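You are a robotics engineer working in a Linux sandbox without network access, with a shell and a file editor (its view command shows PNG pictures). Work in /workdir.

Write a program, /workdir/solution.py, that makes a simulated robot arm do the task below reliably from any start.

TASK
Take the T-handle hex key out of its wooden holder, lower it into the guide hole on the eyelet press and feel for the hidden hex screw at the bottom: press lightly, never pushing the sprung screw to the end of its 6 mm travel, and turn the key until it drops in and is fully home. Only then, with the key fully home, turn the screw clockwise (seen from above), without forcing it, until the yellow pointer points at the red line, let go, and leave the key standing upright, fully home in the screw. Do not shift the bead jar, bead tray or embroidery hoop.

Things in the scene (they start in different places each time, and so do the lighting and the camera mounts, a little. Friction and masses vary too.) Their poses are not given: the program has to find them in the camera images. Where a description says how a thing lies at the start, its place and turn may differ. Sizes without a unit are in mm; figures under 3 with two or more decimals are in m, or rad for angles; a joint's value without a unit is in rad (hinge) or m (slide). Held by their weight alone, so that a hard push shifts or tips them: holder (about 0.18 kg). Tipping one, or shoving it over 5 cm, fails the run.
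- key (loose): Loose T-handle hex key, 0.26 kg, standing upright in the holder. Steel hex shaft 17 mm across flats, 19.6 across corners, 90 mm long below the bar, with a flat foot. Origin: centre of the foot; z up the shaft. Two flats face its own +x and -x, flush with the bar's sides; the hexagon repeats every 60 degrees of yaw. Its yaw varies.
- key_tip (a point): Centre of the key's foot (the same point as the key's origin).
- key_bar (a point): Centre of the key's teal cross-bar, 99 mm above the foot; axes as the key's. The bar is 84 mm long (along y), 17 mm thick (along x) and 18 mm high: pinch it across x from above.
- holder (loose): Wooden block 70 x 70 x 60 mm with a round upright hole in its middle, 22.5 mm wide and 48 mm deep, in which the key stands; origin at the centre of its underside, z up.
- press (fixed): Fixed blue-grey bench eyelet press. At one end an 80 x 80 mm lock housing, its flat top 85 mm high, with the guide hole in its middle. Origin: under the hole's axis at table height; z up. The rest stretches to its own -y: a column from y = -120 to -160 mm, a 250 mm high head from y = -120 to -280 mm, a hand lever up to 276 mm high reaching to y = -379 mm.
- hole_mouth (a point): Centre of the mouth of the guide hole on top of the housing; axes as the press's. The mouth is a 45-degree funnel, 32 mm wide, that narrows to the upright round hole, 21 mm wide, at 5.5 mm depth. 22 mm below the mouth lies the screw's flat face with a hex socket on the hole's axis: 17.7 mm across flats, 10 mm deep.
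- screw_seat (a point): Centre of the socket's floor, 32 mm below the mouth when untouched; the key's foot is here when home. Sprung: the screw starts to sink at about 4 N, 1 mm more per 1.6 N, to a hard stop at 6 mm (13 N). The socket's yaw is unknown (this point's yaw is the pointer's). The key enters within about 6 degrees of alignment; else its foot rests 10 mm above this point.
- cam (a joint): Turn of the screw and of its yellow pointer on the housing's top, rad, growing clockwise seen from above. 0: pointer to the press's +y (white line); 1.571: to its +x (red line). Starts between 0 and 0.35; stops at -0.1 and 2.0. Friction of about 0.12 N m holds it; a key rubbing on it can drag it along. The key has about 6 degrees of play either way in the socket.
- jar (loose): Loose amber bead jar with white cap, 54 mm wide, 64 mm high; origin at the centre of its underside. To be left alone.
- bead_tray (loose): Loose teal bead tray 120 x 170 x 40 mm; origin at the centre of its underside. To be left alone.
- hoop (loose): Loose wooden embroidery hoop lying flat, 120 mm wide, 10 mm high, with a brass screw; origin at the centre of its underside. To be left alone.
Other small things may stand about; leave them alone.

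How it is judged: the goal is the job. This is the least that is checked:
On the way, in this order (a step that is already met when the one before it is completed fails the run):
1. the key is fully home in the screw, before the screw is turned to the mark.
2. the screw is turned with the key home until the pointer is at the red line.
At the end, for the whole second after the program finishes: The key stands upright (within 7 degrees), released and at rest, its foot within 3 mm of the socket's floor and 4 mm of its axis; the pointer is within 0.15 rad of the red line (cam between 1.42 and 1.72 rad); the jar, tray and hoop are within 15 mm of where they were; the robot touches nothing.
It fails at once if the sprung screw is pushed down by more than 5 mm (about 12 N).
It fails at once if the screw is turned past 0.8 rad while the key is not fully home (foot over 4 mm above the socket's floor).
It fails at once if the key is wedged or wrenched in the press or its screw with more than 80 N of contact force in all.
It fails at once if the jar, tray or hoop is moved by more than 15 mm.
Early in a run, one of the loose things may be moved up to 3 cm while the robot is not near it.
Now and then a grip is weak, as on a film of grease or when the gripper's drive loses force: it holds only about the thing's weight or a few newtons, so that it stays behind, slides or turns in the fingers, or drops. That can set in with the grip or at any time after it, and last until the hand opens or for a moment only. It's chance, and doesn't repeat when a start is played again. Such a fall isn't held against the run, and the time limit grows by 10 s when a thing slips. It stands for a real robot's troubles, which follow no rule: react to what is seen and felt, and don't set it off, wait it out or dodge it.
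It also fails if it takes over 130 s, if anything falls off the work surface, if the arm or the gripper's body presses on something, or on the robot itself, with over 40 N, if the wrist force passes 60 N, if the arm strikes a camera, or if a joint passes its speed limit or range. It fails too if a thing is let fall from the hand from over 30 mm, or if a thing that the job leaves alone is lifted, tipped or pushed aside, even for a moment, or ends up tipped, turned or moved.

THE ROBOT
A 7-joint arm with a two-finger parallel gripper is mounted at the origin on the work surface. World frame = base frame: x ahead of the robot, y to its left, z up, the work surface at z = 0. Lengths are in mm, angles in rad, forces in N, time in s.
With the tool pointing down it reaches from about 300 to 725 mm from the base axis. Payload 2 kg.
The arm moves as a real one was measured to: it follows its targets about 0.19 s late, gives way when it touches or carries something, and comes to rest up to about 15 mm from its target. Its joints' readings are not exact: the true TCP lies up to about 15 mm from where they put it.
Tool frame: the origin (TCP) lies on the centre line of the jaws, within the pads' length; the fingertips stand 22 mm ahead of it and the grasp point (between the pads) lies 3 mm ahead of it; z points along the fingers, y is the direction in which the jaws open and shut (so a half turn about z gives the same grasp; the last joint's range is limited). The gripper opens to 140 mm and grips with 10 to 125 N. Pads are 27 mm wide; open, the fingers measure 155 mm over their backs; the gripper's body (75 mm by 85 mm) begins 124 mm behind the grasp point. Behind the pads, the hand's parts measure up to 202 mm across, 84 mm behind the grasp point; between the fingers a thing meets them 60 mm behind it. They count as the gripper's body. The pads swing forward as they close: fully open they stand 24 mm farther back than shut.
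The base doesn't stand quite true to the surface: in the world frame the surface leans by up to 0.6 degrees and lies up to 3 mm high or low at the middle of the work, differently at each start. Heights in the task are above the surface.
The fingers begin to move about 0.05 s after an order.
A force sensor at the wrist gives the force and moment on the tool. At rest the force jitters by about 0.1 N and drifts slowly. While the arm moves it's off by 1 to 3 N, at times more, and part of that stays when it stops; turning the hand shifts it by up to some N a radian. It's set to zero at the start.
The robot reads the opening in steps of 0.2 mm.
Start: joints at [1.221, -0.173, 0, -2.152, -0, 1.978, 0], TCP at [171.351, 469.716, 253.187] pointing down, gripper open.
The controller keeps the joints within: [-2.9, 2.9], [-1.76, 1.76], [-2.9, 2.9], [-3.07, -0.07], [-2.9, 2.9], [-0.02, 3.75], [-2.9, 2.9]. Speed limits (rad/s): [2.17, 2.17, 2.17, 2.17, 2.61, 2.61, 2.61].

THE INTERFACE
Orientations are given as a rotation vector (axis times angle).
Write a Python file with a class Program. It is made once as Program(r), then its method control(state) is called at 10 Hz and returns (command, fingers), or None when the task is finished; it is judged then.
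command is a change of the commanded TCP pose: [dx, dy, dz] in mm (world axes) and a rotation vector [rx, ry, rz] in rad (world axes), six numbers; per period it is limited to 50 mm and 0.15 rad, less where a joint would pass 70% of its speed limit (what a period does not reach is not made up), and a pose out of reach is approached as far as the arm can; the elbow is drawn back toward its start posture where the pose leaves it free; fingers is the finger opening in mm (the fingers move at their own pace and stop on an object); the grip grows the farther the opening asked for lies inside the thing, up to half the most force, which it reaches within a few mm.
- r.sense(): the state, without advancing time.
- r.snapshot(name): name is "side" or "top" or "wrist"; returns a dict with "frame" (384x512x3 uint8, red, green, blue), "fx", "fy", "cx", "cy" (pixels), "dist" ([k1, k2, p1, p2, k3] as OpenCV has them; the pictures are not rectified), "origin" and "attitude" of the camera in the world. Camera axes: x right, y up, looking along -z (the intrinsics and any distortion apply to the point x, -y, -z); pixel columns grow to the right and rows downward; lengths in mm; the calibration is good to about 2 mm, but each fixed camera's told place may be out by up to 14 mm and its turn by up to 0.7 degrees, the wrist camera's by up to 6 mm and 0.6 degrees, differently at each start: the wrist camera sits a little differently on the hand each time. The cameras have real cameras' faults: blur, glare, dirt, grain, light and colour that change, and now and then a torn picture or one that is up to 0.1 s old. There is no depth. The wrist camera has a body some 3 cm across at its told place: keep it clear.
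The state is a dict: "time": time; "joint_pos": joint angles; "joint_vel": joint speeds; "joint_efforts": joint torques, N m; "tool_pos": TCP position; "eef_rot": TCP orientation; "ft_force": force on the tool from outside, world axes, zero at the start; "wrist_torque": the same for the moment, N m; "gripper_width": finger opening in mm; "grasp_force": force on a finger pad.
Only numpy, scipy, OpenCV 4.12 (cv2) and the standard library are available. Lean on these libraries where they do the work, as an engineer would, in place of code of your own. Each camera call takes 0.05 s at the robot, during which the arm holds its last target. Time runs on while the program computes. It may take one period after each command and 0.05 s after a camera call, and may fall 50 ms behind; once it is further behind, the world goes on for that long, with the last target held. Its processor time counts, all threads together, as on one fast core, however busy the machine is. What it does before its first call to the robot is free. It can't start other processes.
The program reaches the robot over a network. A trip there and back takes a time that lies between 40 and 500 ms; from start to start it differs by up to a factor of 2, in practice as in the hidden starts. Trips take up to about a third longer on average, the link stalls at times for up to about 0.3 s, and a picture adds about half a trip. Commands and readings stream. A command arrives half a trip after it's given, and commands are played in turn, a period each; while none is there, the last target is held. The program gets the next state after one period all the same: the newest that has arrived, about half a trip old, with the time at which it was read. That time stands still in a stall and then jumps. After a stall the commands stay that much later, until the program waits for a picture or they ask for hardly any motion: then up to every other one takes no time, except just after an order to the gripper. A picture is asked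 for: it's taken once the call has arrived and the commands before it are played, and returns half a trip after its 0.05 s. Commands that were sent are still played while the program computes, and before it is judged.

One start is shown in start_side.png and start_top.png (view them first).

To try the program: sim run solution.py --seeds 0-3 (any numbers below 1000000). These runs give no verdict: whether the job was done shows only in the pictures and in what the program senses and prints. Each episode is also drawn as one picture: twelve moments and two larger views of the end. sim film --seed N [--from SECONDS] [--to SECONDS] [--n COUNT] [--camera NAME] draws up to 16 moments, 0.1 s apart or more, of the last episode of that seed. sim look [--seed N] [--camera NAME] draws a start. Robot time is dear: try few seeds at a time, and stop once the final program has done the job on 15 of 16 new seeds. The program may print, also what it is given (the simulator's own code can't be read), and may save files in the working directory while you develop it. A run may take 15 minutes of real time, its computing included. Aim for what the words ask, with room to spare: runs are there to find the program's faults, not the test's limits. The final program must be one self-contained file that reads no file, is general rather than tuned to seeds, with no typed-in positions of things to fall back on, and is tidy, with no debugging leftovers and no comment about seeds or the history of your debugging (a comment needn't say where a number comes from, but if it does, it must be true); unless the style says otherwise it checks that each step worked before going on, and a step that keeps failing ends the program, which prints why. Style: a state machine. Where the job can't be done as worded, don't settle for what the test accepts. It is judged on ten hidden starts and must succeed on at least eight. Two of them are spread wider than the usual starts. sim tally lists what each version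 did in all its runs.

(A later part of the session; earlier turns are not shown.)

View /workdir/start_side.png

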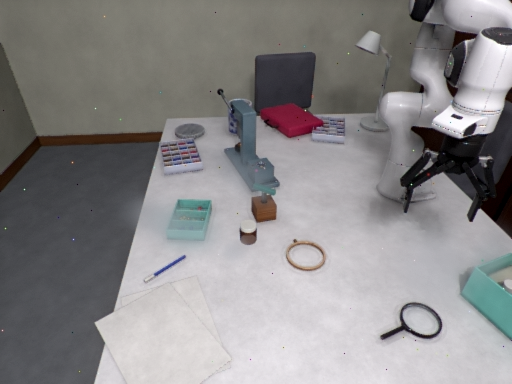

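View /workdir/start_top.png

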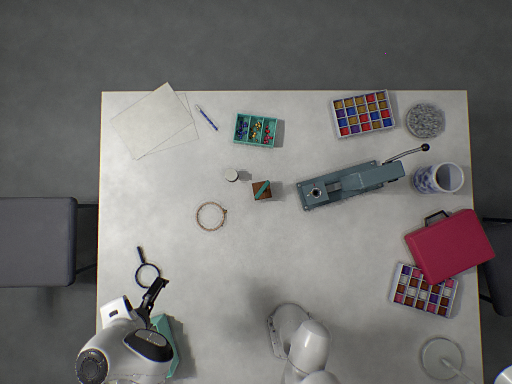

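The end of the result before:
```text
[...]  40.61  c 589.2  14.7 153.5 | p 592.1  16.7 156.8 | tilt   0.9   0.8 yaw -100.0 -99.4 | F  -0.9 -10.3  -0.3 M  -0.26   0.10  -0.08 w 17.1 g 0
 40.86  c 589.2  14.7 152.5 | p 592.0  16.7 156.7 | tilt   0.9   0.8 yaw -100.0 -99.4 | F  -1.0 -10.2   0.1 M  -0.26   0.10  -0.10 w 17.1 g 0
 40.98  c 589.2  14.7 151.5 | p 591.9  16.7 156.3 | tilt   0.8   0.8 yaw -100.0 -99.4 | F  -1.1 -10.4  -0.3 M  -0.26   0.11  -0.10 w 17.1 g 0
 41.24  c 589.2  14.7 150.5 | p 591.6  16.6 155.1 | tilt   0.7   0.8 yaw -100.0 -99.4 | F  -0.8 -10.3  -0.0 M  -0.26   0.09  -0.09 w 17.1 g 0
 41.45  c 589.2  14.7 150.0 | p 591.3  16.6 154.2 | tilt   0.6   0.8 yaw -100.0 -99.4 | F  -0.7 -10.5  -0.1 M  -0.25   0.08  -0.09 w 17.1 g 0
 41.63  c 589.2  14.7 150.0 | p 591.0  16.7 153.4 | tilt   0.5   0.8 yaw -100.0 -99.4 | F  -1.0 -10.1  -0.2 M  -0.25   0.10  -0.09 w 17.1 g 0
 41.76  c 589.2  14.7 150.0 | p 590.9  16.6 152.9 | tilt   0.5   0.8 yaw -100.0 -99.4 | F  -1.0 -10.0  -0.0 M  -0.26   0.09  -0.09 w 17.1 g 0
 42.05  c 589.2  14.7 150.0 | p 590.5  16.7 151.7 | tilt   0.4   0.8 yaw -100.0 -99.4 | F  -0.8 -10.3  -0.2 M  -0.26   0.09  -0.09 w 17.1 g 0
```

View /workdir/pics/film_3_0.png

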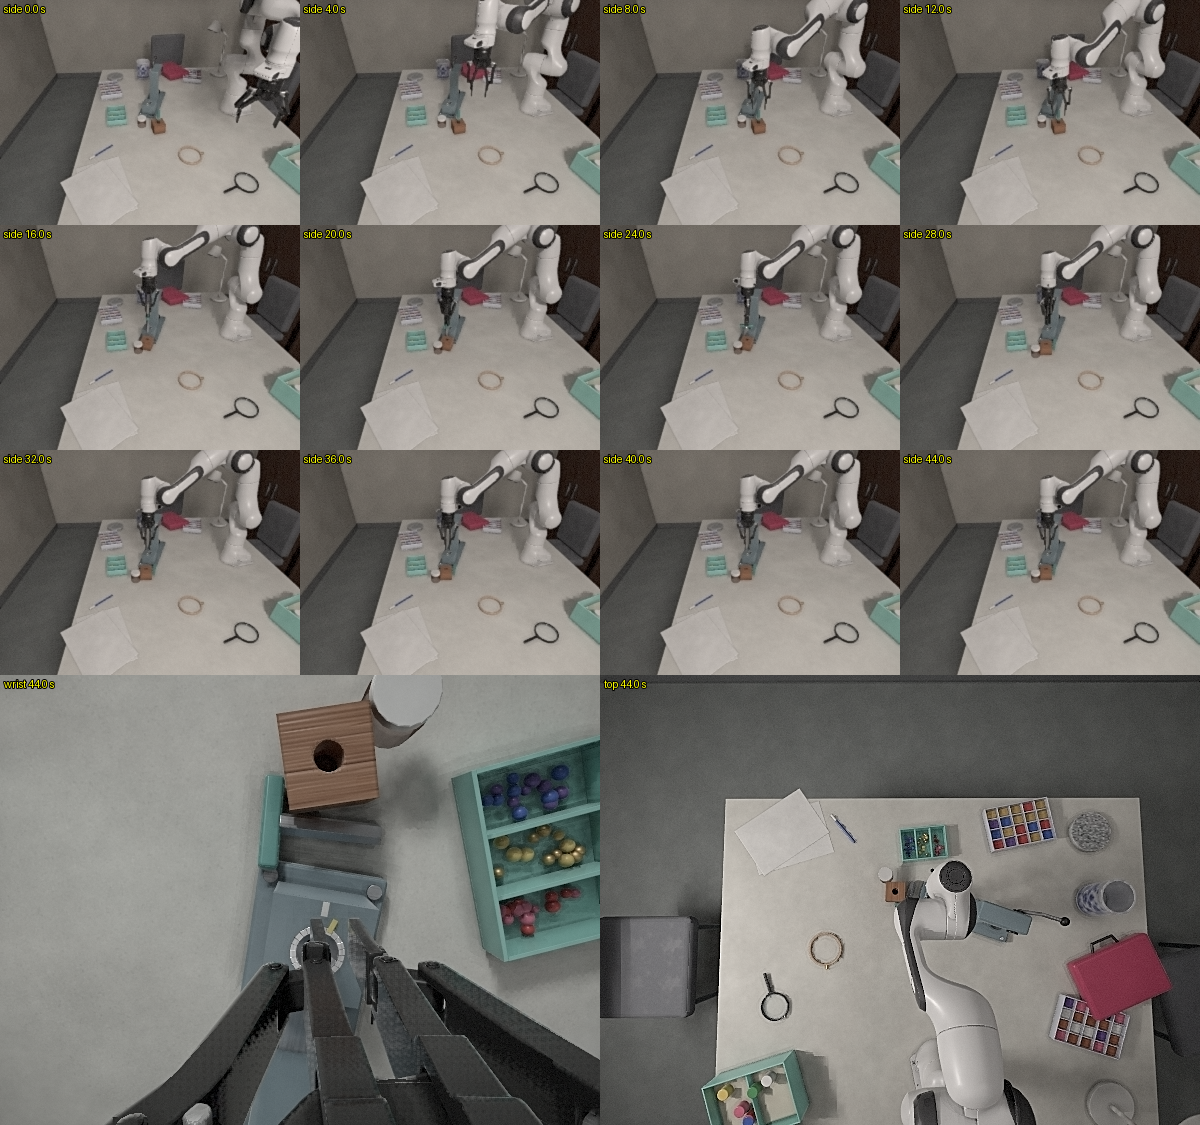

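```bash
cd /workdir; mkdir -p data/top; time (for s in $(seq 0 47); do f=$(sim look --seed $s --camera top | sed 's/picture: //'); mv $f data/top/$s.png; done); python3 -c "
import cv2,numpy as np,pickle
im=[cv2.imread(f'data/top/{i}.png')[90:270,190:446] for i in range(48)]
cv2.imwrite('m1.png',np.vstack([np.hstack(im[i*6:i*6+6]) for i in range(8)]))
log,pics=pickle.load(open('data/p1.pkl','rb'))
z=lambda i,x,y:cv2.resize(pics[i]['frame'][y-70:y+70,x-70:x+70,::-1],None,fx=5,fy=5,interpolation=cv2.INTER_CUBIC)
cv2.imwrite('m2.png',np.vstack([np.hstack([z(3,290,220),z(6,250,170)]),np.hstack([z(7,230,215),z(8,275,225)])]))
"
```

View /workdir/m1.png

View /workdir/m2.png

```text

real	4m3.877s
user	0m2.846s
sys	0m1.323s
```

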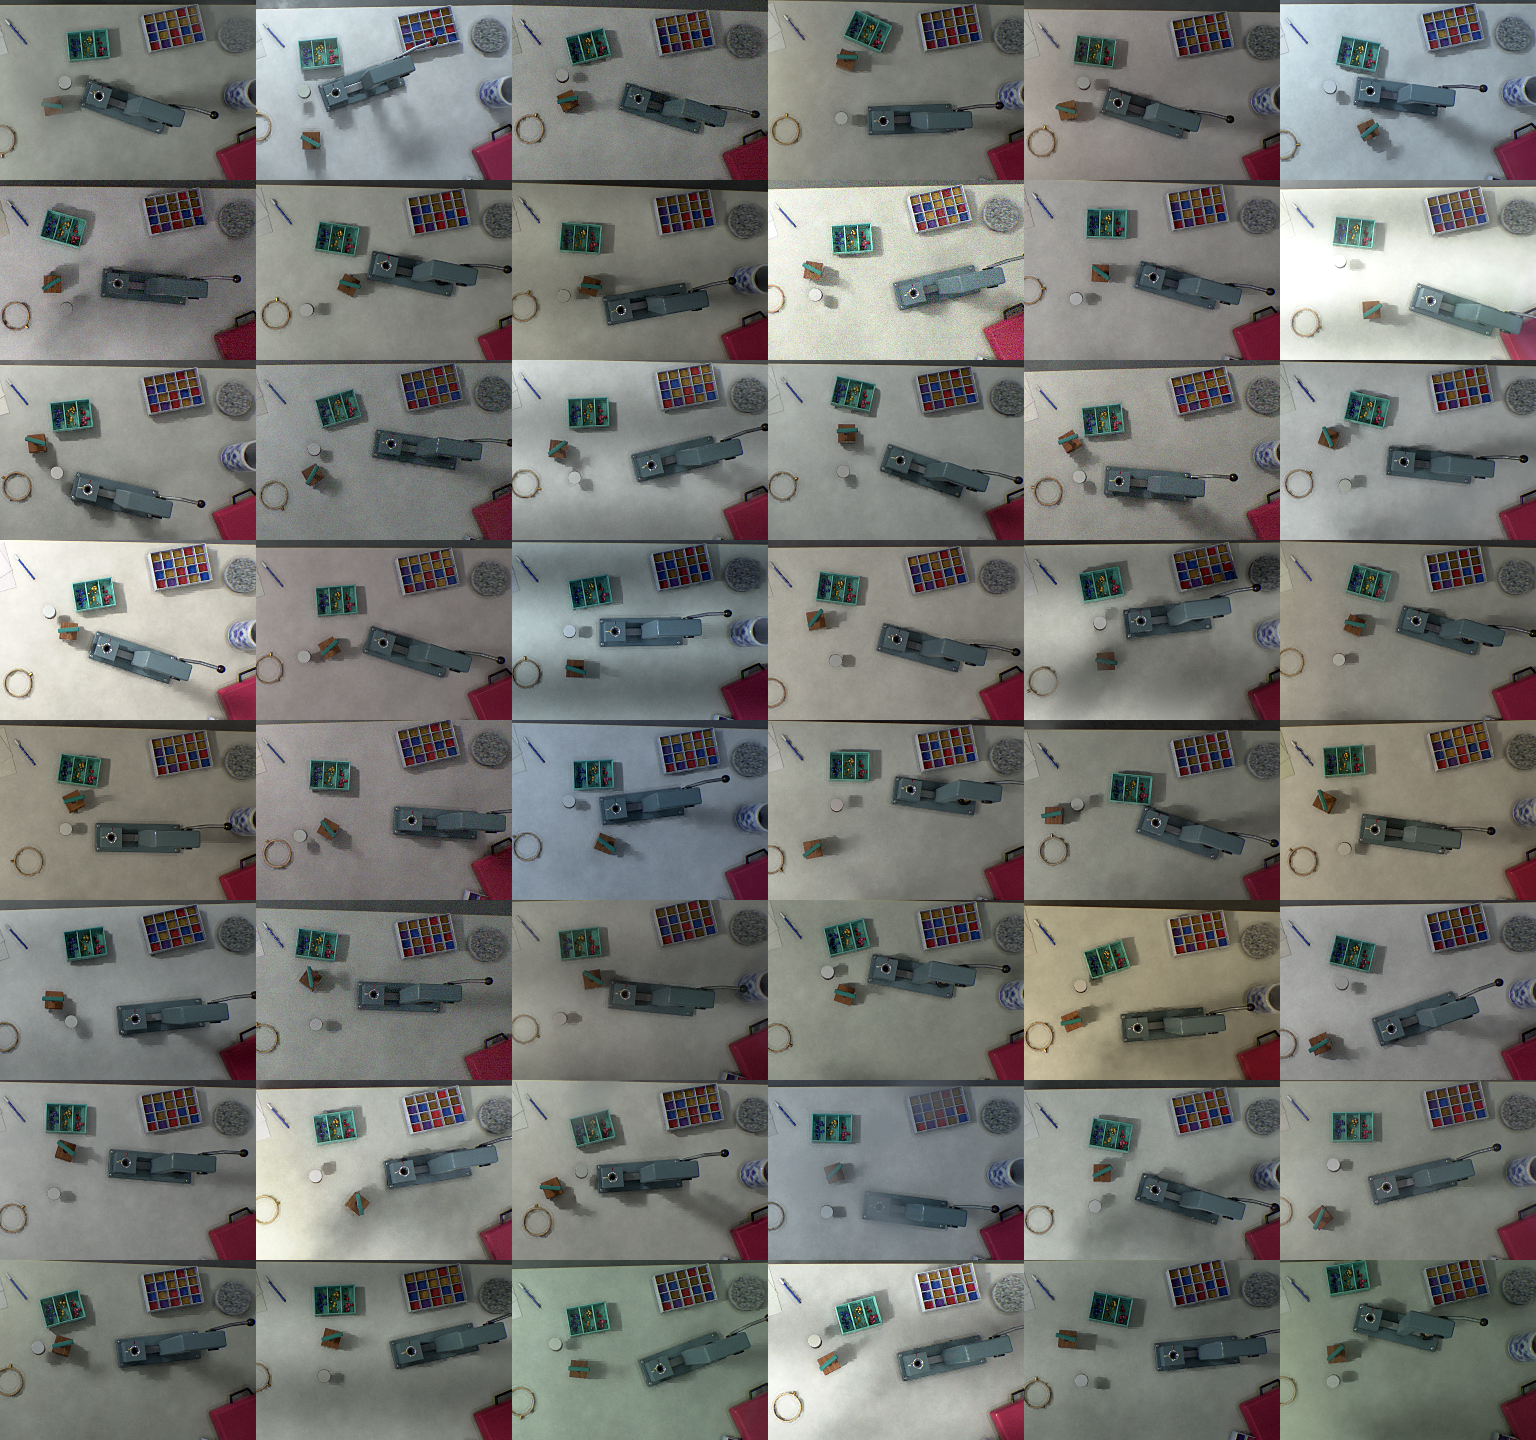

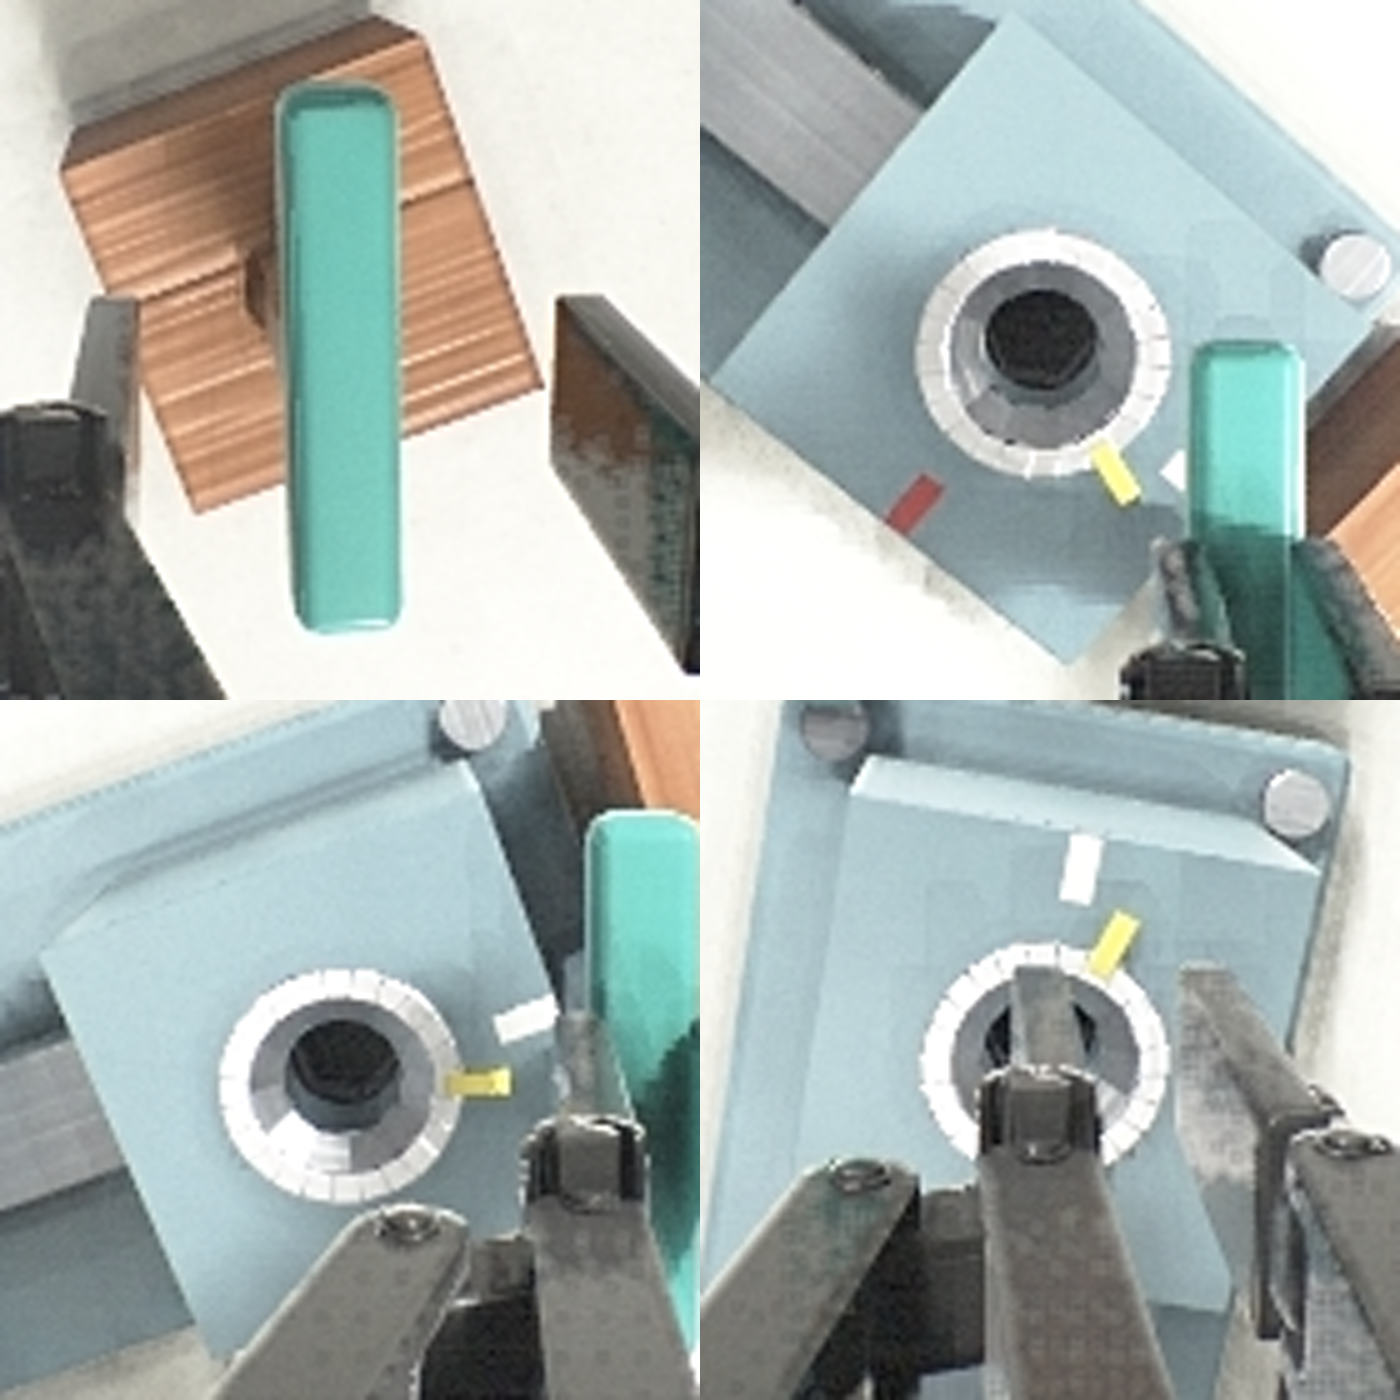

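```bash
cd /workdir; cat > dev/vis.py <<'E'
import cv2
import numpy as np
from scipy.ndimage import gaussian_filter1d, map_coordinates
from scipy.optimize import least_squares
from scipy.spatial.transform import Rotation

MOUTH_Z = 85.0
HOLDER_Z = 60.0
BAR_TOP_Z = 120.0
BAR_SIZE = np.array([84.0, 17.0, 18.0])
RING_RADIUS = 21.0

def heading(angle):
    return np.stack([np.cos(angle), np.sin(angle), np.zeros_like(angle)], -1)

class Picture:
    def __init__(self, shot, shift=0.0):
        self.rgb = shot["frame"].astype(np.float32)
        self.matrix = np.array([[shot["fx"], 0, shot["cx"]], [0, shot["fy"], shot["cy"]], [0, 0, 1.0]])
        self.dist = np.asarray(shot["dist"], float)
        self.origin = np.asarray(shot["origin"], float) + shift
        self.axes = Rotation.from_rotvec(shot["attitude"]).as_matrix() * [1, -1, -1]

    def project(self, points):
        local = (np.reshape(points, (-1, 3)) - self.origin) @ self.axes
        pixels = cv2.projectPoints(local, np.zeros(3), np.zeros(3), self.matrix, self.dist)[0]
        return pixels.reshape(np.shape(points)[:-1] + (2,))

    def sample(self, points):
        pixels = self.project(points).astype(np.float32)
        return cv2.remap(self.rgb, pixels, None, cv2.INTER_LINEAR, borderMode=cv2.BORDER_REPLICATE)

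    def plan(self, centre, half, step):
        """Level view"""
        ticks = np.arange(-half, half + step / 2, step)
        grid = np.stack([*np.meshgrid(ticks, ticks), np.zeros((len(ticks),) * 2)], -1) + centre
        return self.sample(grid), grid
E
cat > dev/t1.py <<'E'
exec(open('dev/vis.py').read())
import pickle,glob,time
shot=pickle.load(open('data/p1.pkl','rb'))[1][0]
rows=[]
for i in range(48):
    shot['frame']=cv2.imread(f'data/top/{i}.png')[...,::-1].copy()
    P=Picture(shot)
    t=time.time();im,g=P.plan(np.array([500,0,85.]),400,4);t=time.time()-t
    tab=np.median(im.reshape(-1,3),0);n=im/tab
    r,gg,b=n.transpose(2,0,1);s=r+gg+b+.2
    if i%4==3:
        rows.append(np.hstack([np.clip(n*180,0,255)[...,::-1]]+[np.clip(128+x,0,255)[...,None].repeat(3,2) for x in [(gg-r)/s*800,(gg-b)/s*800]]))
print(t)
cv2.imwrite('m1.png',np.hstack([np.vstack(rows[:6]),np.vstack(rows[6:])]))
E
python3 dev/t1.py
```

View /workdir/m1.png

```text
0.04416084289550781
[ WARN:0@2.892] global loadsave.cpp:1063 imwrite_ Unsupported depth image for selected encoder is fallbacked to CV_8U.
```

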